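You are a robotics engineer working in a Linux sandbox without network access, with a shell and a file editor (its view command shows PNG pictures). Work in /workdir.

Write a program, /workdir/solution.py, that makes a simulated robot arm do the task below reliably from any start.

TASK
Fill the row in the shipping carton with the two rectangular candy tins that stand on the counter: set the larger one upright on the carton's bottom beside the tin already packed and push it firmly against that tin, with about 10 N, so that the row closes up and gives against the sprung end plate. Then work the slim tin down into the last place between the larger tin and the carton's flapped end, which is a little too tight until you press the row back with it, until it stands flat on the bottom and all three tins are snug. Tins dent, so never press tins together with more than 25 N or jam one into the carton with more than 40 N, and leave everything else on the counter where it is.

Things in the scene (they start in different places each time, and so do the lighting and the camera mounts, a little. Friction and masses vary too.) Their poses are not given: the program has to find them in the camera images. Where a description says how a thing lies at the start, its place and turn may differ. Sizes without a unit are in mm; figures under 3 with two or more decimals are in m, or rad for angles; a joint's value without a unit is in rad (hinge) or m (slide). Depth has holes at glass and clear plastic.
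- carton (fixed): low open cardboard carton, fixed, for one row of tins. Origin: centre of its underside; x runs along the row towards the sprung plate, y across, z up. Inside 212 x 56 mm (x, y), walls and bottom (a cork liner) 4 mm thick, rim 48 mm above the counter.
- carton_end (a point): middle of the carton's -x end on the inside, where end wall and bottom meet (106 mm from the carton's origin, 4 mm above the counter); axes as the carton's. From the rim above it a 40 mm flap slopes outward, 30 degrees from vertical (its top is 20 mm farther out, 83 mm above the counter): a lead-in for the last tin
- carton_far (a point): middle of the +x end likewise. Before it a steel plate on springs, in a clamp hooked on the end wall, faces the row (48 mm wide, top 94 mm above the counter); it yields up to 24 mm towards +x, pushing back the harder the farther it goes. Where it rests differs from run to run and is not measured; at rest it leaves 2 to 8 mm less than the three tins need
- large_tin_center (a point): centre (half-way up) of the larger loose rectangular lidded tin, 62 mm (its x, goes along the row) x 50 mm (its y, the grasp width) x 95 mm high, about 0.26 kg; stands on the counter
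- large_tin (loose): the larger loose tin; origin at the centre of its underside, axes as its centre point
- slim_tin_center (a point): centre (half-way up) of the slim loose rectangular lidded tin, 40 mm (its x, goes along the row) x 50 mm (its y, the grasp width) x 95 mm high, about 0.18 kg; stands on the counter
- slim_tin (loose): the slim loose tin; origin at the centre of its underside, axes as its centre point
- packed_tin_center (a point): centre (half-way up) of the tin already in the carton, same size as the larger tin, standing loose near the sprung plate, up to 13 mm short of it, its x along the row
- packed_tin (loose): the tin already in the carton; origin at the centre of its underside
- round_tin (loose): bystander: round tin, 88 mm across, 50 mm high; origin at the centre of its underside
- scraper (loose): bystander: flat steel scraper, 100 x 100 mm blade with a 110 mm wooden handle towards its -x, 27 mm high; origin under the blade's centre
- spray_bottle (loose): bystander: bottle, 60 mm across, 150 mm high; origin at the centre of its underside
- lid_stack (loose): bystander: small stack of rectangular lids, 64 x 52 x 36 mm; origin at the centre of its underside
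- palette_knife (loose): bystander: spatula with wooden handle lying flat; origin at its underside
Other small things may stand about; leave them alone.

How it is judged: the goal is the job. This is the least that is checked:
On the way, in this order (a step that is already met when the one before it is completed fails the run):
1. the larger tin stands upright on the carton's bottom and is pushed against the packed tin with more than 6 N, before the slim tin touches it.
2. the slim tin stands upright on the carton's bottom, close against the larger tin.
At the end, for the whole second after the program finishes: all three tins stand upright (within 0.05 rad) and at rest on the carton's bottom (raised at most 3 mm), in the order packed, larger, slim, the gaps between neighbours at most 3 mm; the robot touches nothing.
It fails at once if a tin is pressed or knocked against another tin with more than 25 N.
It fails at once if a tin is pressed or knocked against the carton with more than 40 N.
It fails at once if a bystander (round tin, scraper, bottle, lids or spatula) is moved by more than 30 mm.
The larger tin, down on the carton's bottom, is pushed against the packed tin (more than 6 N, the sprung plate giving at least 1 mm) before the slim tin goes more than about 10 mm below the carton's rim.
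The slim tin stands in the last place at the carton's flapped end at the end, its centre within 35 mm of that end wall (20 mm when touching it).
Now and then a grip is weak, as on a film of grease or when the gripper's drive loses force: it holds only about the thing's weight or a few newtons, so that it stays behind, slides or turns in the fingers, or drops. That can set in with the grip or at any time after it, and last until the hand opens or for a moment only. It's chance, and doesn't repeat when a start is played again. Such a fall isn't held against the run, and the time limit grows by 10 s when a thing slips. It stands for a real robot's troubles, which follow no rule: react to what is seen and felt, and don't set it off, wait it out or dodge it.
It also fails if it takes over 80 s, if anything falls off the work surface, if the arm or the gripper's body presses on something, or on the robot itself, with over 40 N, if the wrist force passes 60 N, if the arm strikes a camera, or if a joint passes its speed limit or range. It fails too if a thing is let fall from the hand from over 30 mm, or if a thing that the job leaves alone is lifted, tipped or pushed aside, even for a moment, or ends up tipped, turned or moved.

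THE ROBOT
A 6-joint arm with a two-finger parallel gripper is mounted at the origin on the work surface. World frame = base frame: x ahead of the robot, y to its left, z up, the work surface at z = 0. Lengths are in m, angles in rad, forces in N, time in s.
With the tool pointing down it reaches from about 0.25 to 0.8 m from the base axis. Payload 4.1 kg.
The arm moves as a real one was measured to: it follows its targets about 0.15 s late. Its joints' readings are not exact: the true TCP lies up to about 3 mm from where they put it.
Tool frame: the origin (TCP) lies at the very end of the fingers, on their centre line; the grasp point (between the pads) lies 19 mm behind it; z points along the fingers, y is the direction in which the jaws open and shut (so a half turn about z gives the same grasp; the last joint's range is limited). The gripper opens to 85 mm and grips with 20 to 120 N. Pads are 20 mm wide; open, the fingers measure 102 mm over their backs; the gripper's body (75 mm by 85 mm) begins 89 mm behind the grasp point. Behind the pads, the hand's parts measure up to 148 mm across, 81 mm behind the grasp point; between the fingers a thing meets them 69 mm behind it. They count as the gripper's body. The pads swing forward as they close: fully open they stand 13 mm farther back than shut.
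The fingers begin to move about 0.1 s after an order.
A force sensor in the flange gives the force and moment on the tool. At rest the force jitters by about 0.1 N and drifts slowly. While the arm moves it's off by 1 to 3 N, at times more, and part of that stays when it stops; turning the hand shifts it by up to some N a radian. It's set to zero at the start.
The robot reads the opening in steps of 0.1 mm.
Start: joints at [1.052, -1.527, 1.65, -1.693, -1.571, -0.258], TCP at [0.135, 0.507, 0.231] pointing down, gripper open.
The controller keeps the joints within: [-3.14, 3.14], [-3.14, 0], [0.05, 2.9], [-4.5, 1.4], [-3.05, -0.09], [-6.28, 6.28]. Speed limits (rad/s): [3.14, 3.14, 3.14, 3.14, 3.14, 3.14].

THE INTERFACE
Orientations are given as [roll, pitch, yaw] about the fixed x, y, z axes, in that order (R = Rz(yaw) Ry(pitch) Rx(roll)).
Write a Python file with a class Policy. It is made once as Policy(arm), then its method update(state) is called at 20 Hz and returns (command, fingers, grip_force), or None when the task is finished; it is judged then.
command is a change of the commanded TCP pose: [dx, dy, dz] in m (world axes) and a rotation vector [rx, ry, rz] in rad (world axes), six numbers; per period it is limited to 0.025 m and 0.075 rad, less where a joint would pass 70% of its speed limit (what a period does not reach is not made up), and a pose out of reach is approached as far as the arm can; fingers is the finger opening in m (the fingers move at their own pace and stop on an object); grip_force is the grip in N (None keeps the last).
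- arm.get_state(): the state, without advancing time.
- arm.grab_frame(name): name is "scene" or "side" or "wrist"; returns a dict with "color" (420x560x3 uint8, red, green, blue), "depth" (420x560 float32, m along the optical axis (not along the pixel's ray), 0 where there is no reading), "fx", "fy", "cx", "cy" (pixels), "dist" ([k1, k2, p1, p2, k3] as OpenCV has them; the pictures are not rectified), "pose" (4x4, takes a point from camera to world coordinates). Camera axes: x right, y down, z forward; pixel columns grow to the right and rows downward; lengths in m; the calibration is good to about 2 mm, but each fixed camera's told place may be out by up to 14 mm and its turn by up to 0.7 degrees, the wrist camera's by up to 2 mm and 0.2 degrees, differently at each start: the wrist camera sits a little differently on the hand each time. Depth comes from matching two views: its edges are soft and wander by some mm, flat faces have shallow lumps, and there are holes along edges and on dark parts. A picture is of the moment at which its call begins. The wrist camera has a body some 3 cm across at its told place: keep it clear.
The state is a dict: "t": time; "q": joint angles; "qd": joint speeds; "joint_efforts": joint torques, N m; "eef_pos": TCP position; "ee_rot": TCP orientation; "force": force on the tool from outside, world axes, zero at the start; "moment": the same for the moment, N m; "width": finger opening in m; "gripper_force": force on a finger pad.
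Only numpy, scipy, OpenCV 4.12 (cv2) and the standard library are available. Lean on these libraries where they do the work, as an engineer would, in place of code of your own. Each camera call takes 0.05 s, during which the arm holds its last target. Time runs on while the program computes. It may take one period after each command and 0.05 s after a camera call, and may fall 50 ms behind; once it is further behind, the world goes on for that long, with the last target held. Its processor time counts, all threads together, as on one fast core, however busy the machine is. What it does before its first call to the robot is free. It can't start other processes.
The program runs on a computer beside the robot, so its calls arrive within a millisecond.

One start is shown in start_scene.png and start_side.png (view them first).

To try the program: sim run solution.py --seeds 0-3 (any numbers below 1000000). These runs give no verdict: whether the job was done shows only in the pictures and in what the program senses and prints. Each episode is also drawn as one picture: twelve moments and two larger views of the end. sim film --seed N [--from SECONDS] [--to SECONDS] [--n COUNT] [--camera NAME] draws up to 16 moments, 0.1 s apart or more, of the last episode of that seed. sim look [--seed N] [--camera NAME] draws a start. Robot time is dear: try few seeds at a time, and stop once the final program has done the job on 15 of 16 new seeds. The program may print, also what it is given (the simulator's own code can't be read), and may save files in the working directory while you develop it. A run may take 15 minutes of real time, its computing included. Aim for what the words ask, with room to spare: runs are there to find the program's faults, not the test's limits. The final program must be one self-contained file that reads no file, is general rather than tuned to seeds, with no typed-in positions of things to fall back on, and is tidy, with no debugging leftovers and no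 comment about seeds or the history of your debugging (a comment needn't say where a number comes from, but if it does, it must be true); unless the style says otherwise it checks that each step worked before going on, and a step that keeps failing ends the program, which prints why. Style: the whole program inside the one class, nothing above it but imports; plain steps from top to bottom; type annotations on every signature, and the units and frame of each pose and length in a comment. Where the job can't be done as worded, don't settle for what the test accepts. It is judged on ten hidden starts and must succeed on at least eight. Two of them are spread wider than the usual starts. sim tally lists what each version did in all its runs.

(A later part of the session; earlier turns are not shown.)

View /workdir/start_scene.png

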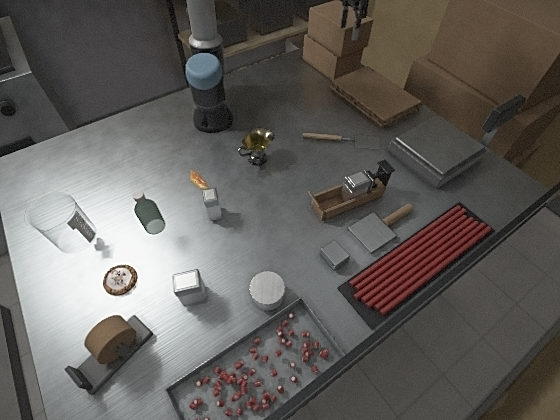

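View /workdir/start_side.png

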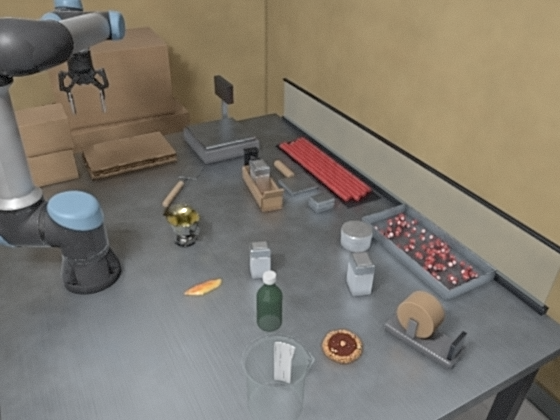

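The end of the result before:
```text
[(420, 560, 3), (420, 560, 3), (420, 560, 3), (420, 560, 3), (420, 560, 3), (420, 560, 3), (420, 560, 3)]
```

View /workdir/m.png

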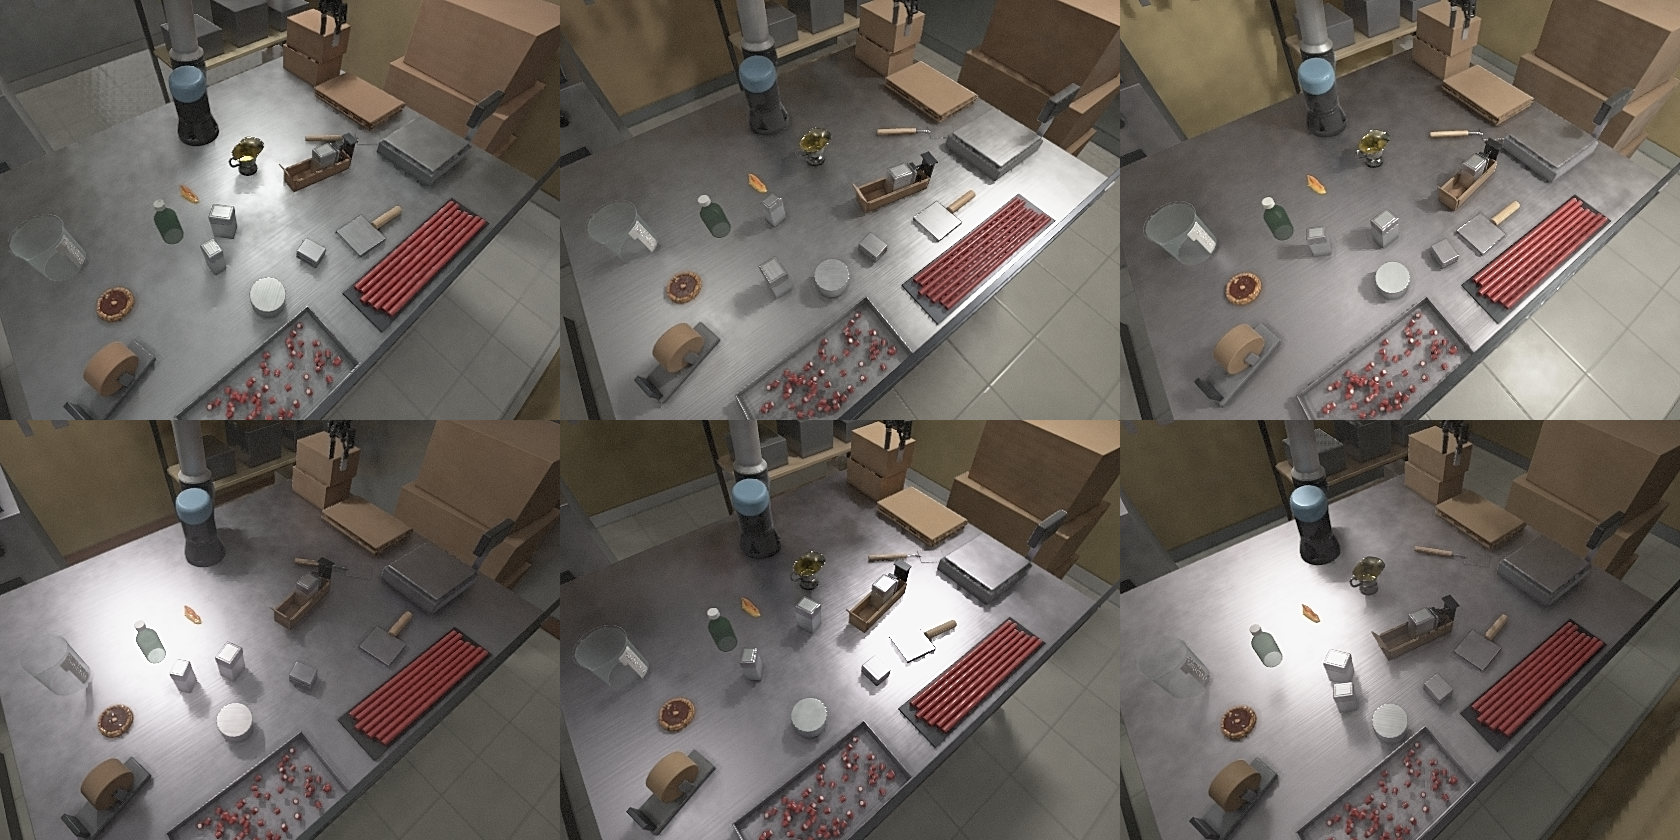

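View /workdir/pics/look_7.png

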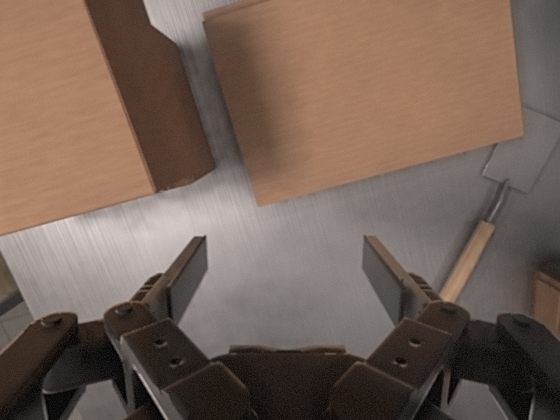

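```bash
cd /workdir; mkdir -p data; cat > grab.py <<'E'
import numpy as np, pickle, os, time
class Policy:
    def __init__(s, arm): s.arm=arm
    def update(s, st):
        fr={n:s.arm.grab_frame(n) for n in ("scene","side","wrist")}
        fr['st']=st
        k=len(os.listdir('/workdir/data'))
        name=f'/workdir/data/g_{abs(int(fr["scene"]["pose"][0,3]*1e6))}.pkl'
        pickle.dump(fr,open(name,'wb'))
        np.set_printoptions(precision=4,suppress=True)
        print(name,st)
        for n in ("scene","side","wrist"):
            print(n,{k:v for k,v in fr[n].items() if k not in('color','depth')})
        return None
E
sim run grab.py --seeds 0-2; ls data
```

```text
seed 0: ran (1.45 s)
  peaks (forces smoothed over 0.04 s; joint_speed as a share of its limit): {'wrist_N': 0.04, 'joint_speed': 0.0}
  printed:
    /workdir/data/g_939921.pkl {'t': 0.0, 'q': array([ 1.0519, -1.5271,  1.6496, -1.6932, -1.5708, -0.2581]), 'qd': array([ 0.0005, -0.0003, -0.0012, -0.0003, -0.0009, -0.0001]), 'joint_efforts': array([  0.0343, -24.8603, -22.9463,  -2.5588,  -0.0022,   0.0172]), 'eef_pos': array([0.1354, 0.5072, 0.2312]), 'ee_rot': array([-3.1416,  0.0001,  1.31  ]), 'force': array([0., 0., 0.]), 'moment': array([-0.    , -0.0006,  0.0004]), 'gripper_force': 0.0, 'width': 0.085412}
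    scene {'fx': 325.09337077012236, 'fy': 325.09337077012236, 'cx': 278.6768194559312, 'cy': 211.562943713268, 'dist': array([-0.0226,  0.    ,  0.    ,  0.    ,  0.    ]), 'pose': array([[ 0.6119,  0.6438, -0.4595,  0.9399],
           [ 0.791 , -0.495 ,  0.3596, -0.379 ],
           [ 0.004 , -0.5835, -0.8121,  0.8246],
           [ 0.    ,  0.    ,  0.    ,  1.    ]])}
    side {'fx': 494.0652474058769, 'fy': 494.0652474058769, 'cx': 275.8462930041067, 'cy': 213.10846749050893, 'dist': array([-0.0472,  0.    ,  0.    ,  0.    ,  0.    ]), 'pose': array([[ 0.8715, -0.2702,  0.4093, -0.0588],
           [-0.4904, -0.4818,  0.7262, -1.083 ],
           [ 0.001 , -0.8336, -0.5523,  0.8383],
           [ 0.    ,  0.    ,  0.    ,  1.    ]])}
    wrist {'fx': 335.8166655842651, 'fy': 335.8166655842651, 'cx': 282.1223318994348, 'cy': 203.34542388970775, 'dist': array([0.0154, 0.    , 0.    , 0.    , 0.    ]), 'pose': array([[ 0.9664, -0.2504, -0.0589,  0.1512],
           [-0.2572, -0.9414, -0.2184,  0.5731],
           [-0.0008,  0.2262, -0.9741,  0.42  ],
           [ 0.    ,  0.    ,  0.    ,  1.    ]])}
seed 1: ran (1.45 s)
  peaks (forces smoothed over 0.04 s; joint_speed as a share of its limit): {'wrist_N': 0.04, 'joint_speed': 0.0}
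  printed:
    /workdir/data/g_946175.pkl {'t': 0.0, 'q': array([ 1.0519, -1.5271,  1.6496, -1.6932, -1.5708, -0.2581]), 'qd': array([-0.0002,  0.0002, -0.0011,  0.    ,  0.0011,  0.0008]), 'joint_efforts': array([  0.0436, -24.9165, -22.9251,  -2.5524,   0.0452,   0.0399]), 'eef_pos': array([0.1354, 0.5072, 0.2312]), 'ee_rot': array([-3.1416,  0.0001,  1.31  ]), 'force': array([0., 0., 0.]), 'moment': array([0.007 , 0.0046, 0.0026]), 'gripper_force': 0.0, 'width': 0.085412}
    scene {'fx': 325.09337077012236, 'fy': 325.09337077012236, 'cx': 278.6768194559312, 'cy': 211.562943713268, 'dist': array([-0.0226,  0.    ,  0.    ,  0.    ,  0.    ]), 'pose': array([[ 0.6365,  0.6142, -0.4665,  0.9462],
           [ 0.7712, -0.4988,  0.3955, -0.3981],
           [ 0.0101, -0.6115, -0.7912,  0.7786],
           [ 0.    ,  0.    ,  0.    ,  1.    ]])}
    side {'fx': 494.0652474058769, 'fy': 494.0652474058769, 'cx': 275.8462930041067, 'cy': 213.10846749050893, 'dist': array([-0.0472,  0.    ,  0.    ,  0.    ,  0.    ]), 'pose': array([[ 0.8594, -0.3052,  0.4101, -0.059 ],
           [-0.5106, -0.4741,  0.7173, -1.0696],
           [-0.0245, -0.8259, -0.5633,  0.8537],
           [ 0.    ,  0.    ,  0.    ,  1.    ]])}
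    wrist {'fx': 335.8166655842651, 'fy': 335.8166655842651, 'cx': 282.1223318994348, 'cy': 203.34542388970775, 'dist': array([0.0154, 0.    , 0.    , 0.    , 0.    ]), 'pose': array([[ 0.9664, -0.2504, -0.0589,  0.1512],
           [-0.2572, -0.9414, -0.2184,  0.5731],
           [-0.0008,  0.2262, -0.9741,  0.42  ],
           [ 0.    ,  0.    ,  0.    ,  1.    ]])}
seed 2: ran (1.45 s)
  peaks (forces smoothed over 0.04 s; joint_speed as a share of its limit): {'wrist_N': 0.04, 'joint_speed': 0.0}
  printed:
    /workdir/data/g_956665.pkl {'t': 0.0, 'q': array([ 1.0519, -1.5271,  1.6496, -1.6932, -1.5708, -0.2581]), 'qd': array([-0.0003, -0.0004,  0.0004,  0.0004,  0.0006, -0.0008]), 'joint_efforts': array([  0.0345, -24.9543, -22.948 ,  -2.5597,   0.0017,  -0.0309]), 'eef_pos': array([0.1354, 0.5072, 0.2312]), 'ee_rot': array([-3.1416,  0.0001,  1.31  ]), 'force': array([0., 0., 0.]), 'moment': array([-0.0001,  0.001 ,  0.0008]), 'gripper_force': 0.0, 'width': 0.085412}
    scene {'fx': 325.09337077012236, 'fy': 325.09337077012236, 'cx': 278.6768194559312, 'cy': 211.562943713268, 'dist': array([-0.0226,  0.    ,  0.    ,  0.    ,  0.    ]), 'pose': array([[ 0.5987,  0.6492, -0.4692,  0.9567],
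           [ 0.801 , -0.4908,  0.3429, -0.3664],
           [-0.0077, -0.581 , -0.8138,  0.8024],
           [ 0.    ,  0.    ,  0.    ,  1.    ]])}
    side {'fx': 494.0652474058769, 'fy': 494.0652474058769, 'cx': 275.8462930041067, 'cy': 213.10846749050893, 'dist': array([-0.0472,  0.    ,  0.    ,  0.    ,  0.    ]), 'pose': array([[ 0.8624, -0.2782,  0.4229, -0.0605],
           [-0.5061, -0.4948,  0.7064, -1.0607],
           [ 0.0127, -0.8233, -0.5675,  0.8768],
           [ 0.    ,  0.    ,  0.    ,  1.    ]])}
    wrist {'fx': 335.8166655842651, 'fy': 335.8166655842651, 'cx': 282.1223318994348, 'cy': 203.34542388970775, 'dist': array([0.0154, 0.    , 0.    , 0.    , 0.    ]), 'pose': array([[ 0.9664, -0.2504, -0.0589,  0.1512],
           [-0.2572, -0.9414, -0.2184,  0.5731],
           [-0.0008,  0.2262, -0.9741,  0.42  ],
           [ 0.    ,  0.    ,  0.    ,  1.    ]])}
3 run
g_939921.pkl
g_946175.pkl
g_956665.pkl
```

```bash
cd /workdir; cat > viz.py <<'E'
import numpy as np, cv2, pickle, glob
def cloud(f):
    v,u=np.mgrid[0:420,0:560]
    K=np.array([[f['fx'],0,f['cx']],[0,f['fy'],f['cy']],[0,0,1]])
    n=cv2.undistortPoints(np.stack([u,v],-1).reshape(-1,1,2).astype(np.float32),K,np.array(f['dist'])).reshape(420,560,2)
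    d=f['depth']
    P=np.dstack([n*d[...,None],d])@f['pose'][:3,:3].T+f['pose'][:3,3]
    return P,d>0
def top(f,x0,x1,y0,y1,r,zmax=.16,T=None):
    P,ok=cloud(f); p=P[ok]; c=f['color'][ok]
    if T is not None: p=T(p)
    o=np.argsort(p[:,2]); p=p[o]; c=c[o]
    W=int((x1-x0)/r);H=int((y1-y0)/r)
    i=((p[:,0]-x0)/r).astype(int); j=((y1-p[:,1])/r).astype(int)
    m=(i>=0)&(i<W)&(j>=0)&(j<H)&(p[:,2]<.25)
    h=np.zeros((H,W),np.uint8); h[j[m],i[m]]=np.clip((p[m,2]+.01)/zmax*255,1,255)
    hc=cv2.applyColorMap(h,cv2.COLORMAP_TURBO); hc[h==0]=0
    ci=np.zeros((H,W,3),np.uint8); ci[j[m],i[m]]=c[m][:,::-1]
    return hc,ci
if __name__=='__main__':
    rows=[]
    for n in sorted(glob.glob('data/g_*')):
        fr=pickle.load(open(n,'rb'))
        rows.append(np.vstack([top(fr[k],0,1,-.7,.7,.004)[0] for k in('scene','side')]))
    cv2.imwrite('m.png',cv2.resize(np.hstack(rows),None,fx=2,fy=2,interpolation=0))
E
python3 viz.py
```

View /workdir/m.png

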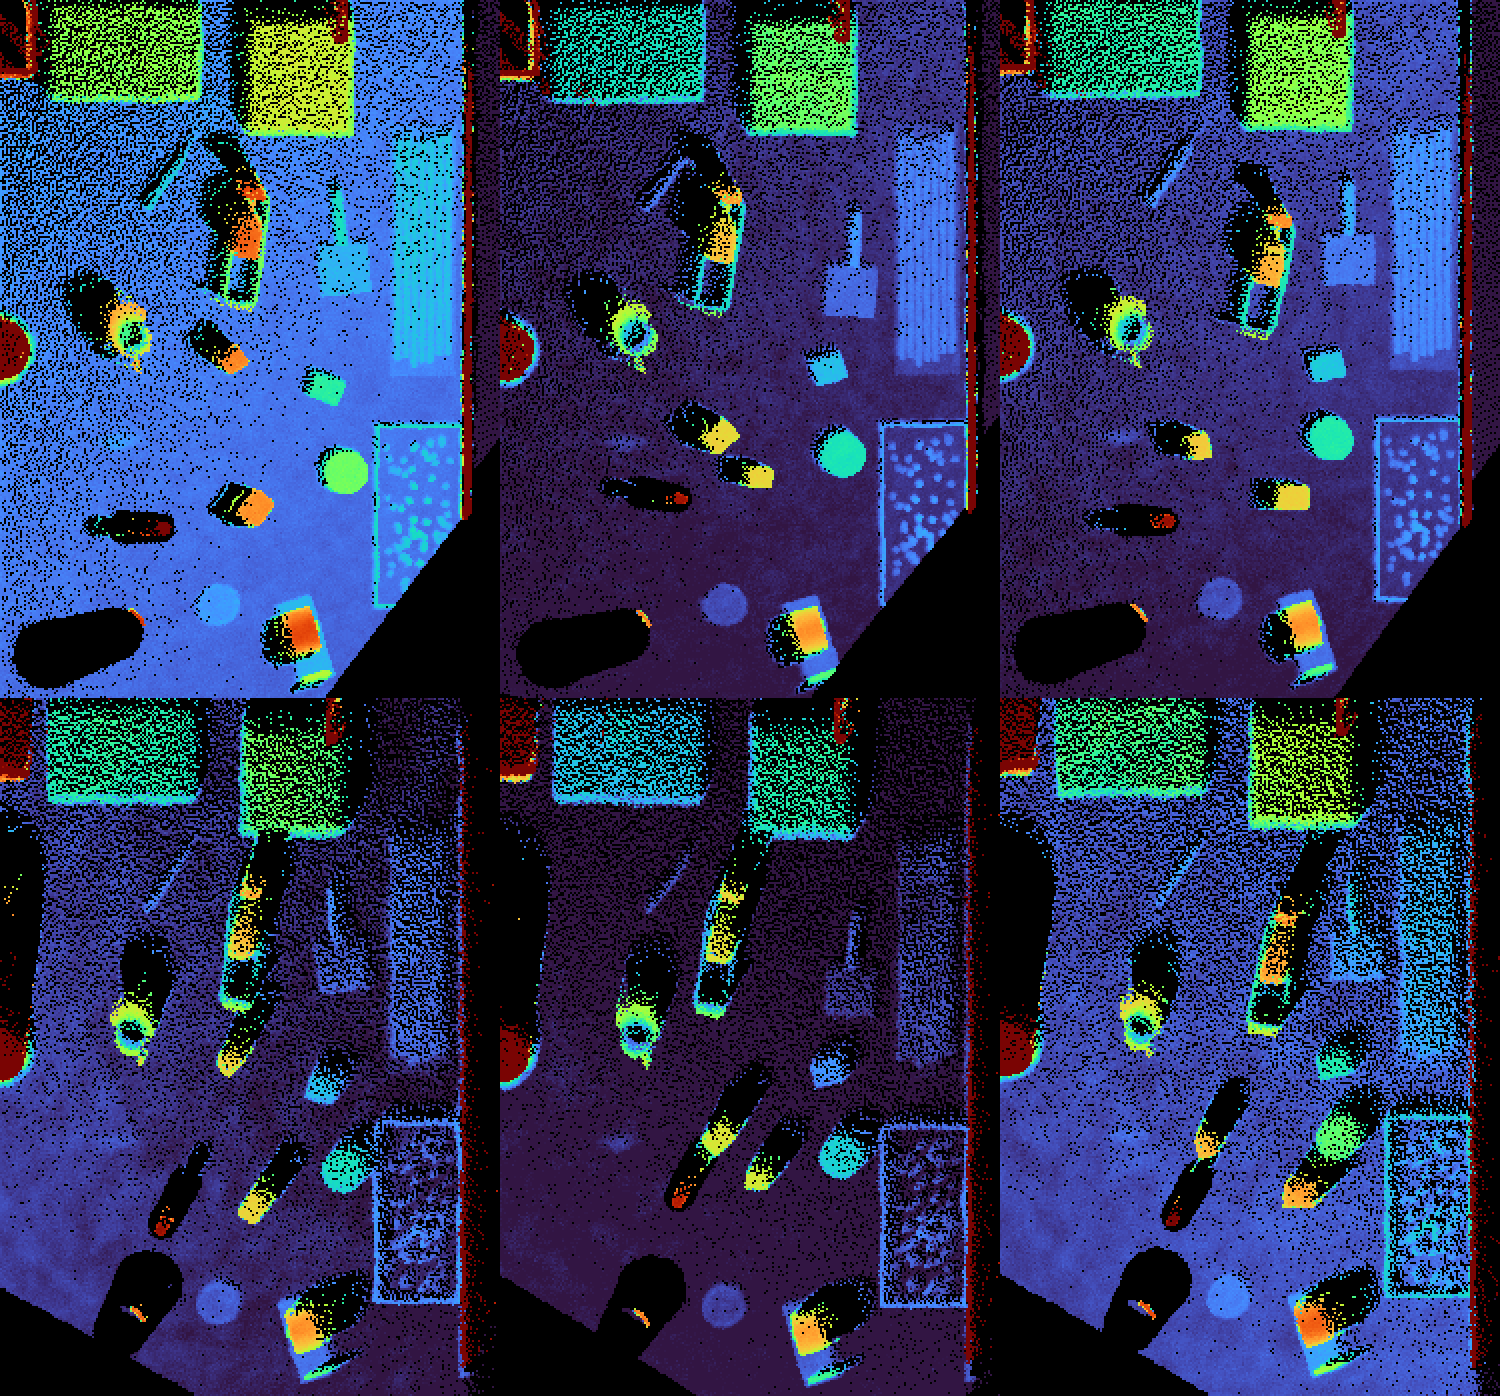

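```bash
cd /workdir; cat > coarse.py <<'E'
from viz import *
def level(P,ok):
    p=P[ok][::7]; p=p[(np.hypot(p[:,0],p[:,1])<.85)&(abs(p[:,2])<.04)]
    A=np.c_[p[:,:2],np.ones(len(p))]; c=np.array([0,0,np.median(p[:,2])])
    for tol in(.012,.006,.004,.003):
        m=abs(p[:,2]-A@c)<tol; c=np.linalg.lstsq(A[m],p[m,2],rcond=None)[0]
    P=P.copy(); P[...,2]-=P[...,:2]@c[:2]+c[2]; return P,c
def cands(f):
    P,ok=cloud(f); P,c=level(P,ok)
    r=np.hypot(P[...,0],P[...,1])
    m=(ok&(abs(P[...,2]-.097)<.009)&(r<.85)&(r>.2)).astype(np.uint8)
    m=cv2.morphologyEx(m,cv2.MORPH_OPEN,np.ones((3,3),np.uint8))
    n,l=cv2.connectedComponents(m); out=[]
    for i in range(1,n):
        p=P[l==i]
        if len(p)<15: continue
        R=cv2.minAreaRect((p[:,:2]*1000).astype(np.float32))
        out.append((R,len(p),np.median(p[:,2]),p[:,2].std()))
    return out
if __name__=='__main__':
  for n in sorted(glob.glob('data/g_*')):
    fr=pickle.load(open(n,'rb'))
    for k in('scene','side'):
        print(n,k)
        for R,c,z,s in cands(fr[k]): print('  ',np.round(R[0]),np.round(R[1]),round(R[2]),c,round(z*1e3,1),round(s*1e3,1))
  d=fr['wrist']['depth']; print(d[d>0].min())
  cv2.imwrite('m.png',np.hstack([fr['wrist']['color'][...,::-1],cv2.applyColorMap(np.clip(d*500,0,255).astype(np.uint8),cv2.COLORMAP_TURBO)]))
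E
python3 coarse.py
```

View /workdir/m.png

```text
data/g_939921.pkl scene
   [-128.  552.] [ 8. 45.] 89 28 96.0 4.6
   [-14. 549.] [156.  36.] 12 130 97.4 5.2
   [-618. -513.] [ 52. 141.] 77 252 98.7 3.1
   [494. 224.] [80. 56.] 87 303 97.9 3.5
   [468. -19.] [45. 42.] 40 173 94.2 2.1
   [ 277. -534.] [ 8. 41.] 44 70 98.3 4.7
   [ 512. -317.] [64. 49.] 53 415 94.7 2.0
   [ 606. -535.] [36. 64.] 73 257 99.1 4.8
   [ 600. -598.] [16.  5.] 46 20 101.2 4.3
data/g_939921.pkl side
   [492. 311.] [14. 11.] 71 18 98.9 5.6
   [-15. 543.] [126.  19.] 1 193 97.2 4.9
   [488. 230.] [102.  45.] 83 166 96.4 3.2
   [462. -26.] [54. 40.] 44 119 93.5 2.3
   [ 507. -317.] [61. 43.] 52 251 94.3 1.9
   [ 589. -566.] [23. 75.] 23 240 97.8 5.1
   [ 267. -523.] [5. 4.] 63 18 96.5 4.3
   [ 279. -536.] [ 4. 25.] 41 66 96.6 4.4
data/g_946175.pkl scene
   [-35. 547.] [209.  28.] 6 153 97.3 5.3
   [ 64. 594.] [ 5. 27.] 5 16 94.6 4.9
   [-567. -509.] [14. 54.] 79 31 95.6 3.9
   [446. 217.] [87. 56.] 74 281 98.0 3.7
   [ 440. -174.] [62. 48.] 39 316 95.3 2.4
   [ 288. -536.] [ 5. 40.] 40 77 97.3 4.7
   [ 520. -255.] [38. 50.] 85 259 95.5 2.2
   [ 614. -530.] [30. 58.] 80 245 98.4 4.9
data/g_946175.pkl side
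   [470. 301.] [18. 24.] 73 24 95.0 5.1
   [ 53. 546.] [31. 13.] 36 31 95.2 4.8
   [-13. 543.] [95. 22.] 1 136 97.5 4.6
   [444. 218.] [99. 48.] 78 190 98.2 3.6
   [ 441. -178.] [68. 43.] 44 244 94.6 2.6
   [ 515. -262.] [40. 42.] 90 148 93.8 2.0
   [ 593. -568.] [11. 69.] 7 177 96.5 5.2
   [ 275. -527.] [ 5. 10.] 76 30 95.9 4.0
   [ 290. -544.] [ 5. 28.] 36 71 97.3 4.4
data/g_956665.pkl scene
   [-27. 565.] [220.  78.] 24 198 96.8 5.1
   [-620. -535.] [140.  89.] 0 360 99.4 3.7
   [539. 174.] [85. 56.] 77 328 98.2 3.9
   [ 399. -195.] [40. 45.] 12 186 95.9 2.7
   [ 279. -525.] [ 6. 40.] 43 73 96.7 5.0
   [ 586. -296.] [47. 62.] 90 445 94.9 1.9
   [ 615. -527.] [39. 69.] 63 253 97.7 4.9
   [ 606. -585.] [25. 12.] 42 47 101.5 3.9
data/g_956665.pkl side
   [582. 263.] [40. 28.] 47 45 99.1 4.8
   [ 45. 558.] [46. 24.] 22 54 94.9 4.6
   [  7. 556.] [25. 12.] 5 36 95.5 4.8
   [-33. 558.] [17. 49.] 89 80 98.0 4.7
   [550. 169.] [77. 46.] 76 160 94.4 2.5
   [ 600. -291.] [53. 60.] 83 270 94.9 2.8
   [ 413. -196.] [38. 42.] 18 137 92.4 2.0
   [ 607. -550.] [32. 76.] 0 213 98.1 4.9
   [ 284. -512.] [4. 6.] 48 20 96.9 4.2
   [ 299. -528.] [ 8. 29.] 32 82 97.0 4.7
0.05656035
```

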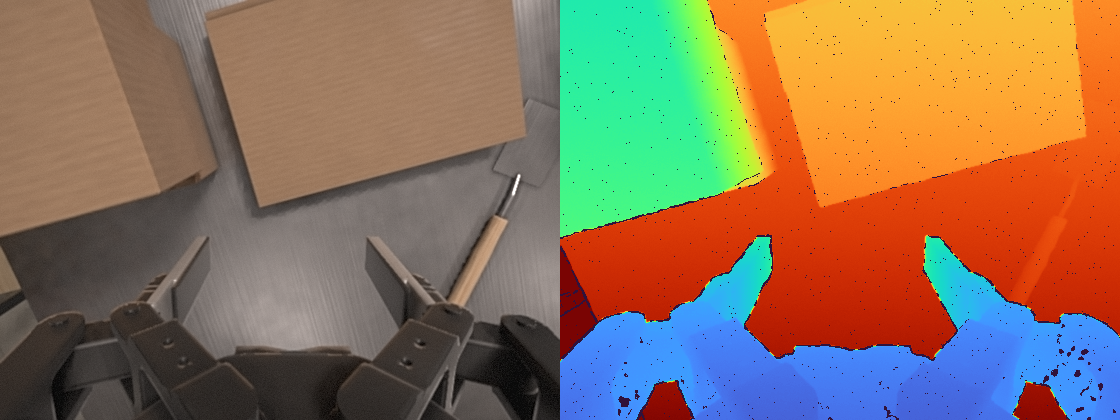

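```bash
cd /workdir; cat > probe.py <<'E'
import numpy as np, pickle
from scipy.spatial.transform import Rotation as Ro
POS={939921:((.492,.215,1.42),(.512,-.317,.92),(.468,-.019,.7)),946175:((.443,.205,1.35),(.44,-.174,.68),(.52,-.255,1.48))}
class Policy:
    def __init__(s, arm): s.arm=arm; s.g=None; s.log=[]; s.fr=[]
    def update(s, st):
        s.st=st
        if s.g is None:
            s.p=st['eef_pos'].copy(); s.R=Ro.from_euler('xyz',st['ee_rot']); s.w=.085; s.g=s.run()
        s.log.append((st,s.p.copy()))
        try: return next(s.g),s.w,80
        except StopIteration:
            pickle.dump((s.log,s.fr),open(f'/workdir/data/p_{s.k}.pkl','wb')); return None
    def move(s,p,yaw,v=.3):
        R=Ro.from_euler('xyz',[np.pi,0,yaw]); d=np.array(p)-s.p; rv=(R*s.R.inv()).as_rotvec()
        n=int(max(np.linalg.norm(d)/v,np.linalg.norm(rv)/.9,.4)*20)+1
        u=np.linspace(0,1,n+1); u=u*u*(3-2*u)
        for k in np.diff(u):
            s.p=s.p+d*k; yield np.r_[d*k,rv*k]
        s.R=R
    def wait(s,t):
        for _ in range(int(t*20)): yield np.zeros(6)
    def snap(s,name):
        yield from s.wait(.5)
        f=s.arm.grab_frame('wrist'); f['st']=s.st; f['name']=name; s.fr.append(f)
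    def run(s):
        s.k=abs(int(s.arm.grab_frame('scene')["pose"][0,3]*1e6)); C,L,S=POS[s.k]
        u=np.array([np.cos(C[2]),np.sin(C[2])]); c=np.array(C[:2])-.03*u
        yield from s.move([*(c-.05*u),.16],C[2]); yield from s.snap('c0'); yield from s.snap('c0b')
        yield from s.move([*c,.16],C[2]-1.57);yield from s.snap('c90')
        yield from s.move([*(c+.05*u),.16],C[2]-3.14); yield from s.snap('c180')
        yield from s.move([*c,.2],C[2]-1.57)
        for T in(S,L):
            u=np.array([np.cos(T[2]),np.sin(T[2])])
            yield from s.move([*(T[:2]-.05*u),.17],T[2]); yield from s.snap('t')
        yield from s.move([*L[:2],.13],L[2]); yield from s.snap('t2')
        yield from s.move([*L[:2],.055],L[2],.1); yield from s.snap('t3')
        s.w=.03; yield from s.wait(.6); yield from s.snap('g')
        yield from s.move([*L[:2],.17],L[2],.15); yield from s.snap('h')
E
sim run probe.py --seeds 0-1
cat > v2.py <<'E'
from viz import *
import sys
log,fr=pickle.load(open('data/p_939921.pkl','rb'))
sel=[0,3,4,6,9]
a=[np.vstack([fr[i]['color'][...,::-1],cv2.applyColorMap(np.clip((cloud(fr[i])[0][...,2]+.01)*1100*(fr[i]['depth']>0),0,255).astype(np.uint8),cv2.COLORMAP_TURBO)]) for i in (0,6,9)]
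cv2.imwrite('m.png',np.hstack(a))
np.set_printoptions(precision=2,suppress=True,linewidth=200)
for st,p in log[::8]+log[-70::2]: print(round(st['t'],2),(st['eef_pos']-p)*1e3,st['force'],st['moment'],round(st['width']*1e3,1),round(st['gripper_force'],1))
E
python3 v2.py
```

View /workdir/m.png

```text
seed 0: ran (18.5 s)
  peaks (forces smoothed over 0.04 s; joint_speed as a share of its limit): {'wrist_N': 10.14, 'joint_speed': 0.67}
seed 1: ran (19.15 s)
  peaks (forces smoothed over 0.04 s; joint_speed as a share of its limit): {'wrist_N': 13.85, 'joint_speed': 0.65}
seed 0 drawn, picture: /workdir/pics/film_5_0.png
seed 1 drawn, picture: /workdir/pics/film_5_1.png
2 run
0.0 [0. 0. 0.] [0. 0. 0.] [-0. -0.  0.] 85.4 0.0
0.45 [-23.82  26.03   5.  ] [-0.76  1.1   0.73] [ 0.1   0.11 -0.01] 85.0 0.0
0.85 [-39.39  44.28   8.54] [-0.5  -0.46  0.23] [0.04 0.04 0.  ] 85.0 0.0
1.25 [-38.19  43.48   8.24] [-1.04  0.26 -0.01] [-0.02  0.   -0.01] 85.0 0.0
1.65 [-19.93  22.36   4.24] [-0.12  0.78  0.41] [-0.07 -0.05 -0.  ] 85.0 0.0
2.05 [-0.38  0.38  0.04] [-0.82  0.5  -0.48] [ 0.01  0.02 -0.  ] 85.0 0.0
2.5 [-0.01  0.01 -0.01] [-1.31  0.76 -0.18] [ 0.02  0.05 -0.  ] 85.0 0.0
2.95 [-0.02 -0.1   0.01] [-1.26  0.81 -0.58] [0.02 0.03 0.  ] 85.0 0.0
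3.35 [-0.58 -3.88  0.01] [-0.29 -1.    0.18] [-0.04  0.01  0.01] 85.0 0.0
3.75 [-0.88 -5.93  0.01] [ 2.62 -1.46 -0.67] [-0.06 -0.09 -0.02] 85.0 0.0
4.15 [-0.82 -5.43  0.01] [ 4.8  -4.43 -0.33] [-0.14 -0.15 -0.04] 85.0 0.0
4.55 [-0.36 -2.38 -0.  ] [ 5.85 -6.11 -0.49] [-0.23 -0.18 -0.08] 85.0 0.0
4.95 [ 0.   -0.03  0.01] [ 5.42 -7.26 -0.38] [-0.26 -0.18 -0.07] 85.0 0.0
5.4 [-0.21 -1.41  0.  ] [ 5.05 -7.29 -0.68] [-0.28 -0.17 -0.08] 85.0 0.0
5.8 [-0.74 -4.95  0.01] [ 5.18 -9.33 -0.09] [-0.32 -0.15 -0.09] 85.0 0.0
6.2 [-0.91 -6.05  0.01] [  3.13 -12.08   0.22] [-0.41 -0.11 -0.12] 85.0 0.0
6.6 [-0.69 -4.59  0.  ] [ -0.08 -14.1   -0.26] [-0.46 -0.   -0.13] 85.0 0.0
7.0 [-0.11 -0.7  -0.  ] [ -1.9  -13.33  -0.17] [-0.46  0.07 -0.14] 85.0 0.0
7.4 [ 0.01  0.   -0.  ] [ -1.8  -13.71  -0.11] [-0.47  0.07 -0.13] 85.0 0.0
7.85 [ 0.43  2.98 -2.44] [ -0.96 -13.16  -0.16] [-0.44  0.04 -0.13] 85.0 0.0
8.25 [ 0.85  5.67 -4.58] [  1.29 -13.11  -0.25] [-0.43 -0.03 -0.12] 85.0 0.0
8.65 [ 0.91  5.8  -4.68] [  3.95 -12.09  -1.14] [-0.37 -0.13 -0.1 ] 85.0 0.0
9.05 [ 0.54  3.4  -2.72] [ 4.63 -8.5  -0.3 ] [-0.28 -0.16 -0.08] 85.0 0.0
9.45 [ 5.24 21.37  2.61] [ 6.   -5.17  0.56] [-0.05 -0.22 -0.08] 85.0 0.0
9.85 [13.65 51.42  6.81] [ 5.03 -3.9   0.73] [-0.13 -0.17 -0.06] 85.0 0.0
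10.25 [ 2.93 10.45  1.37] [ 2.26 -2.74 -0.01] [-0.26 -0.07 -0.02] 85.0 0.0
10.65 [0.03 0.08 0.01] [ 3.74 -1.18  0.16] [-0.05 -0.11 -0.03] 85.0 0.0
11.1 [-7.16 45.02  0.19] [ 3.12 -1.22 -0.55] [ 0.11 -0.06 -0.02] 85.0 0.0
11.5 [-8.54 58.24  0.6 ] [ 2.8 -1.5 -2.4] [-0.09 -0.1  -0.02] 85.0 0.0
11.9 [-1.01  6.18 -0.15] [ 3.12 -2.01 -0.25] [-0.18 -0.1  -0.02] 85.0 0.0
12.3 [-0.    0.07  0.  ] [ 2.1  -0.26 -0.35] [-0.03 -0.07 -0.02] 85.0 0.0
12.75 [-10.79 -14.55  14.49] [ 1.35 -1.21  0.77] [-0.   -0.09 -0.01] 85.0 0.0
13.15 [-0.09 -0.05  0.12] [ 2.56 -1.17  0.24] [-0.04 -0.07 -0.01] 85.0 0.0
13.6 [ 0.11 -0.07 12.28] [ 2.25 -0.95  0.62] [-0.03 -0.08 -0.01] 85.0 0.0
14.0 [ 0.1  -0.04 16.42] [ 2.47 -0.34  0.82] [-0.03 -0.09 -0.02] 85.0 0.0
14.4 [-0.03  0.06  0.3 ] [ 2.57 -1.14  0.11] [-0.04 -0.07 -0.02] 85.0 0.0
14.85 [0.02 0.03 0.01] [ 2.37 -1.28  0.24] [-0.05 -0.08 -0.01] 79.0 0.0
15.25 [ 0.36 -0.31  0.72] [ 2.1  -0.86  8.46] [0.13 0.13 0.  ] 47.3 81.9
15.65 [ 0.36 -0.32  0.72] [ 2.23 -1.17  8.23] [ 0.12  0.13 -0.  ] 47.3 81.9
16.1 [ -0.32   0.33 -19.15] [ 2.85 -0.84 -4.27] [-0.07 -0.06 -0.01] 47.2 82.5
16.5 [  0.18  -0.11 -25.54] [ 2.54 -0.68 -2.8 ] [-0.06 -0.07 -0.01] 47.2 82.5
16.9 [-0.05  0.09 -0.75] [ 2.89 -0.86 -3.14] [-0.07 -0.07 -0.02] 47.2 82.5
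13.6 [ 0.11 -0.07 12.28] [ 2.25 -0.95  0.62] [-0.03 -0.08 -0.01] 85.0 0.0
13.7 [ 0.17 -0.1  16.94] [ 2.45 -0.98  0.59] [-0.03 -0.07 -0.02] 85.0 0.0
13.8 [ 0.15 -0.1  19.17] [ 1.88 -1.71  1.27] [-0.03 -0.07 -0.01] 85.0 0.0
13.9 [ 0.14 -0.08 19.07] [ 1.58 -1.3   0.56] [-0.03 -0.06 -0.01] 85.0 0.0
14.0 [ 0.1  -0.04 16.42] [ 2.47 -0.34  0.82] [-0.03 -0.09 -0.02] 85.0 0.0
14.1 [ 0.01  0.04 11.21] [ 2.03 -0.53  0.92] [-0.03 -0.07 -0.02] 85.0 0.0
14.2 [-0.07  0.11  4.43] [ 2.34 -0.7  -0.3 ] [-0.04 -0.08 -0.01] 85.0 0.0
14.3 [-0.07  0.12  1.18] [ 2.37 -0.63  0.13] [-0.03 -0.06 -0.01] 85.0 0.0
14.4 [-0.03  0.06  0.3 ] [ 2.57 -1.14  0.11] [-0.04 -0.07 -0.02] 85.0 0.0
14.5 [-0.    0.04  0.09] [ 2.34 -0.8   0.38] [-0.04 -0.07 -0.02] 85.0 0.0
14.6 [-0.01  0.03  0.01] [ 2.42 -0.75  0.5 ] [-0.04 -0.06 -0.02] 85.0 0.0
14.75 [0.02 0.04 0.02] [ 2.17 -1.17  0.4 ] [-0.03 -0.07 -0.02] 85.0 0.0
14.85 [0.02 0.03 0.01] [ 2.37 -1.28  0.24] [-0.05 -0.08 -0.01] 79.0 0.0
14.95 [0.01 0.05 0.  ] [ 2.28 -1.05 -0.01] [-0.04 -0.07 -0.01] 64.1 0.0
15.05 [ 0.07 -0.03  0.08] [-4.63  4.43 27.36] [ 1.25  1.45 -0.01] 49.3 21.2
15.15 [ 0.35 -0.31  0.72] [ 1.76 -0.95  8.16] [ 0.13  0.14 -0.  ] 47.3 81.9
15.25 [ 0.36 -0.31  0.72] [ 2.1  -0.86  8.46] [0.13 0.13 0.  ] 47.3 81.9
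15.35 [ 0.36 -0.32  0.72] [ 2.07 -1.15  8.47] [ 0.12  0.13 -0.01] 47.3 81.9
15.45 [ 0.35 -0.32  0.72] [ 2.27 -0.82  8.29] [0.13 0.12 0.  ] 47.3 81.9
15.55 [ 0.36 -0.33  0.72] [ 2.11 -1.19  8.07] [0.12 0.13 0.01] 47.3 81.9
15.65 [ 0.36 -0.32  0.72] [ 2.23 -1.17  8.23] [ 0.12  0.13 -0.  ] 47.3 81.9
15.75 [ 0.35 -0.31  0.73] [ 2.2  -1.12  8.03] [0.12 0.13 0.  ] 47.3 81.9
15.9 [ 0.36 -0.31 -0.56] [ 2.39 -1.15  7.58] [ 0.07  0.07 -0.  ] 47.3 81.9
16.0 [-0.11  0.14 -9.26] [ 2.25 -0.75 -3.71] [-0.02 -0.02 -0.01] 47.2 82.5
16.1 [ -0.32   0.33 -19.15] [ 2.85 -0.84 -4.27] [-0.07 -0.06 -0.01] 47.2 82.5
16.2 [ -0.22   0.23 -26.29] [ 2.19 -1.35 -4.75] [-0.06 -0.05 -0.01] 47.2 82.5
16.3 [ -0.06   0.09 -29.88] [ 2.65 -1.71 -4.15] [-0.07 -0.06 -0.01] 47.2 82.5
16.4 [  0.08  -0.04 -29.66] [ 1.26 -1.61 -3.05] [-0.07 -0.06 -0.02] 47.2 82.5
16.5 [  0.18  -0.11 -25.54] [ 2.54 -0.68 -2.8 ] [-0.06 -0.07 -0.01] 47.2 82.5
16.6 [  0.19  -0.13 -17.54] [ 2.04 -1.08 -2.39] [-0.05 -0.07 -0.02] 47.2 82.5
16.7 [ 0.17 -0.1  -7.05] [ 1.87 -0.39 -2.33] [-0.04 -0.06 -0.01] 47.2 82.5
16.8 [ 0.06 -0.01 -2.07] [ 2.66 -0.79 -2.85] [-0.05 -0.06 -0.02] 47.2 82.5
16.9 [-0.05  0.09 -0.75] [ 2.89 -0.86 -3.14] [-0.07 -0.07 -0.02] 47.2 82.5
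17.0 [-0.09  0.12 -0.42] [ 2.54 -1.23 -3.24] [-0.07 -0.07 -0.01] 47.2 82.5
17.1 [-0.11  0.13 -0.32] [ 2.7  -0.84 -3.21] [-0.07 -0.07 -0.01] 47.2 82.5
```

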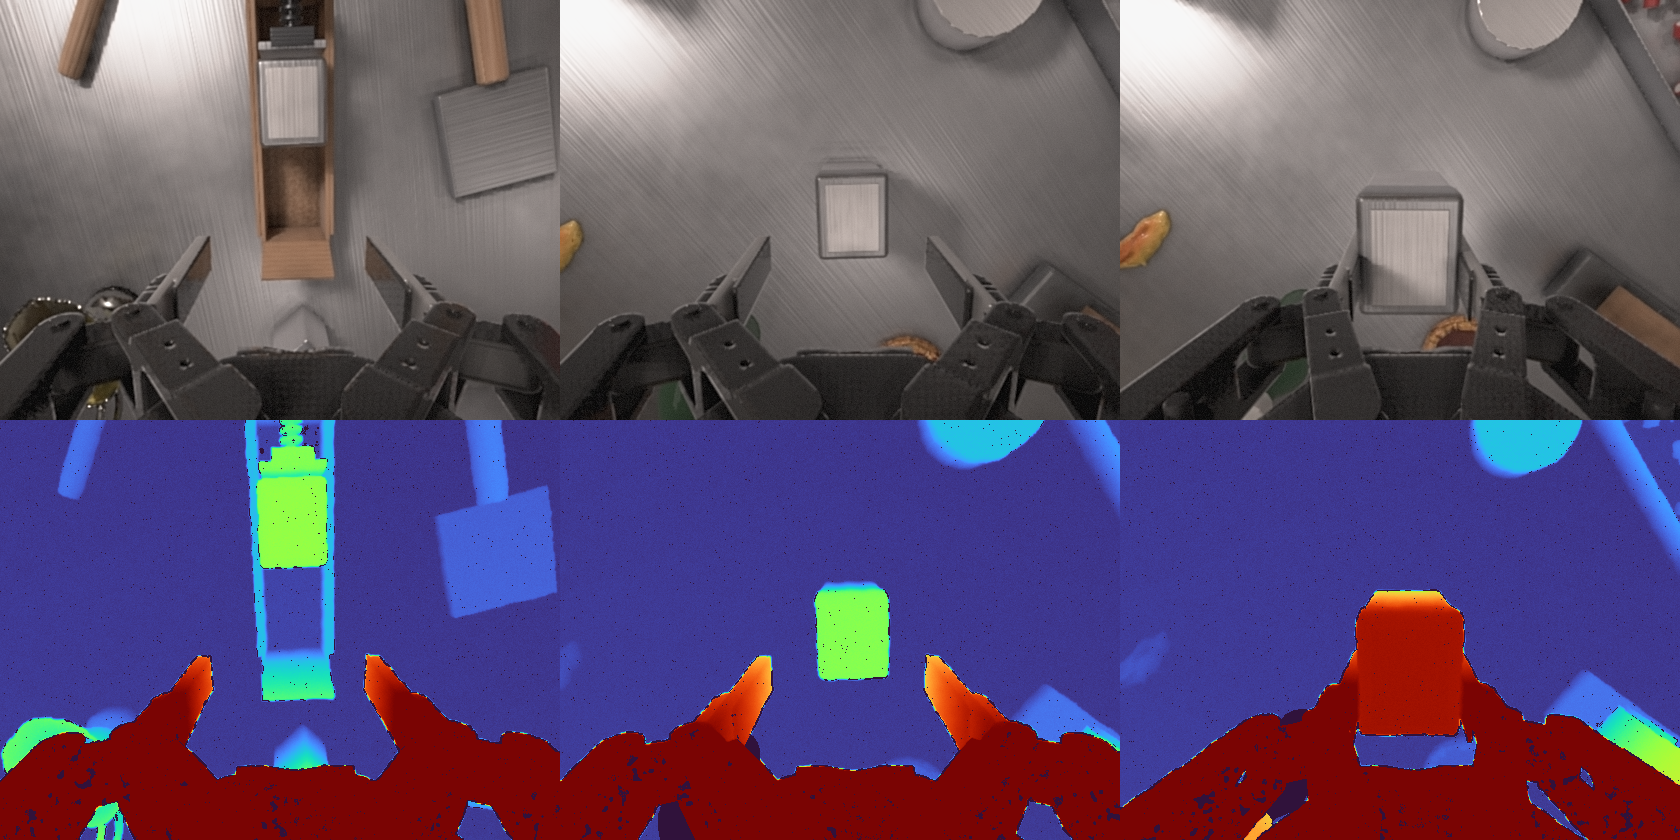

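```bash
cd /workdir; cat > v3.py <<'E'
from viz import *
from scipy.spatial.transform import Rotation as Ro
np.set_printoptions(precision=1,suppress=True,linewidth=200)
ims=[]
for fn in('939921','946175'):
  log,fr=pickle.load(open(f'data/p_{fn}.pkl','rb'))
  for f in fr:
    P,ok=cloud(f); z=P[...,2]
    t=P[ok&(abs(z)<.008)]; c=np.linalg.lstsq(np.c_[t[:,:2]-f['st']['eef_pos'][:2],np.ones(len(t))],t[:,2],rcond=None)[0]
    zt=.099 if f['name'][0]=='c' else .095
    if f['name']=='h': zt+=.115
    m=(ok&(abs(z-c[2]-zt)<.004)).astype(np.uint8)
    m=cv2.morphologyEx(m,cv2.MORPH_CLOSE,np.ones((2,2),np.uint8));m=cv2.morphologyEx(m,cv2.MORPH_OPEN,np.ones((7,7),np.uint8))
    n,l=cv2.connectedComponents(m)
    print(f['name'],'table',c*1e3,np.median(t[:,2])*1e3,'tcp',f['st']['eef_pos']*1e3)
    for i in range(1,n):
        p=P[(l==i)&ok&(abs(z-c[2]-zt)<.004)]
        if len(p)<1200: continue
        R=cv2.minAreaRect((p[:,:2]*1000).astype(np.float32))
        print('    ',np.array(R[0]),np.array(R[1]),round(R[2],1),len(p),np.percentile(p[:,2]*1e3,[10,50,90]))
    if f['name'] in('c0','c90','c180'):
        x,y=(.492,.2) if fn[1]=='3' else (.44,.19)
        ims.append(top(f,x-.07,x+.07,y-.15,y+.15,.001,.12)[0])
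cv2.imwrite('m.png',cv2.resize(np.hstack(ims),None,fx=2,fy=2,interpolation=0))
log,fr=pickle.load(open(f'data/p_939921.pkl','rb'))
# cross sections
im=np.full((1000,1400,3),255,np.uint8)
for f,col in zip((fr[0],fr[2],fr[3]),((255,0,0),(0,160,0),(0,0,255))):
    P,ok=cloud(f); p=P[ok]-[.492,.215,0]; p=Ro.from_euler('z',-1.445).apply(p)*1e3
    for a in p[(abs(p[:,1])<8)&(abs(p[:,0])<170)&(p[:,2]<115)]: im[int(480-a[2]*4),int(700+a[0]*4)]=col
    for a in p[(abs(p[:,0]+70)<15)&(abs(p[:,1])<60)&(p[:,2]<115)]: im[int(960-a[2]*4),int(300+a[1]*4)]=col
    for a in p[(abs(p[:,0])<15)&(abs(p[:,1])<60)&(p[:,2]<115)]: im[int(960-a[2]*4),int(900+a[1]*4)]=col
cv2.imwrite('m2.png',im)
E
python3 v3.py
```

View /workdir/m.png

View /workdir/m2.png

```text
c0 table [-2.  -3.7  2.3] 2.1469658953702506 tcp [480.  135.9 160. ]
     [497.9 216.8] [59.9 47.6] 84.1 5661 [ 99.9 101.2 102.3]
c0b table [-2.  -3.6  2.3] 2.1482034781896973 tcp [480.  135.9 160. ]
     [498.2 216.9] [60.1 47.5] 83.1 5690 [ 99.9 101.2 102.3]
c90 table [0.4 1.  2.5] 2.2881804437930864 tcp [487.5 185.4 160. ]
     [496.2 216.6] [59.5 48.3] 83.9 4578 [100.4 101.7 102.7]
c180 table [ 5.9 -3.5  2.4] 2.256156558449407 tcp [495.  234.8 160. ]
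     [495.9 219.8] [60.7 47.5] 83.7 4708 [100.5 101.7 102.8]
t table [-2.8 -0.7  2.1] 1.9636017400829764 tcp [429.8 -51.1 170. ]
     [471.3 -22.4] [46.9 37.3] 36.9 2841 [95.9 97.2 98.2]
t table [-5.  -2.1  2.4] 2.2878496106563673 tcp [ 481.7 -356.7  170. ]
     [ 519.2 -316. ] [59.4 47.5] 54.7 4663 [96.4 97.6 98.6]
t2 table [-4.6 -2.2  2.4] 2.2431570058936146 tcp [ 512. -317.  130.]
     [ 520.1 -315.7] [61.1 47.6] 54.4 5715 [96.5 97.7 98.7]
t3 table [-4.8 -2.3  2.2] 2.043729393890456 tcp [ 512.  -316.9   55. ]
     [ 520.6 -315.7] [62.1 48.3] 54.5 12135 [96.4 97.6 98.5]
g table [-5.  -2.2  2.2] 1.9600430572796756 tcp [ 512.3 -317.3   55.7]
     [ 517.6 -312.7] [61.7 51.4] 51.7 12162 [96.3 97.5 98.5]
h table [-3.9 -2.1  2.5] 2.3561569365142256 tcp [ 511.9 -316.8  169.7]
     [ 516.  -310.9] [60.1 54.2] 52.7 12034 [210.3 211.5 212.4]
c0 table [-0.3 -4.4  0.9] 0.614251714197267 tcp [425.5 127.  160. ]
     [439.3 209. ] [60.3 48.2] 81.2 5700 [ 98.8 100.1 101.1]
c0b table [-0.3 -4.4  0.9] 0.6057794492148327 tcp [425.5 126.9 160. ]
     [439.5 209.2] [60.  48.2] 81.3 5688 [ 98.8 100.1 101.2]
c90 table [-0.6 -0.8  1. ] 0.8484096106551875 tcp [436.4 175.7 160. ]
     [439.2 210.2] [60.4 49. ] 80.8 4414 [ 99.1 100.4 101.4]
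c180 table [ 3.8 -3.2  1. ] 0.8668795763900339 tcp [447.4 224.5 160. ]
     [439.7 211. ] [61.2 48.2] 81.2 4763 [ 99.2 100.5 101.6]
t table [-1.7 -4.3  1.2] 1.035790577526785 tcp [ 515.5 -304.8  170. ]
     [ 435.5 -172.9] [60.8 47.8] 42.6 5598 [94.8 96.3 97.4]
     [ 514.8 -254.6] [37.4 47.6] 86.2 2861 [95.2 96.4 97.5]
t table [-3.6 -3.   0.7] 0.5318221964255576 tcp [ 401.1 -205.5  170. ]
     [ 514.  -253.1] [39.4 49.1] 87.7 3080 [94.5 96.  97.2]
     [ 435.1 -172.3] [58.9 47.6] 41.9 4468 [94.9 96.1 97.2]
t2 table [-3.2 -3.   0.8] 0.6461381790314746 tcp [ 440. -174.  130.]
     [ 515.  -253.2] [39.8 49.1] 87.6 3742 [94.8 96.4 97.5]
     [ 436.2 -172. ] [60.6 48. ] 42.0 5488 [95.1 96.5 97.5]
t3 table [-3.1 -3.5  0.9] 0.677458969687933 tcp [ 440. -174.   55.]
     [ 515.1 -253.3] [42.  49.2] 86.5 7662 [94.7 96.5 97.5]
     [ 435.9 -171.9] [62.  47.9] 42.0 11537 [95.2 96.5 97.5]
g table [-4.1 -3.9  0.9] 0.5880806114050563 tcp [ 440.5 -174.4   55.7]
     [ 515.2 -252.8] [41.1 48.9] 88.0 7634 [94.7 96.4 97.4]
     [ 440.4 -177.5] [61.7 53.9] 39.6 11613 [95.1 96.5 97.4]
h table [-3.  -2.8  0.8] 0.5989929933776783 tcp [ 439.9 -173.9  169.8]
     [ 439.1 -175.7] [61.2 50.6] 39.0 11544 [209.2 210.6 211.5]
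```

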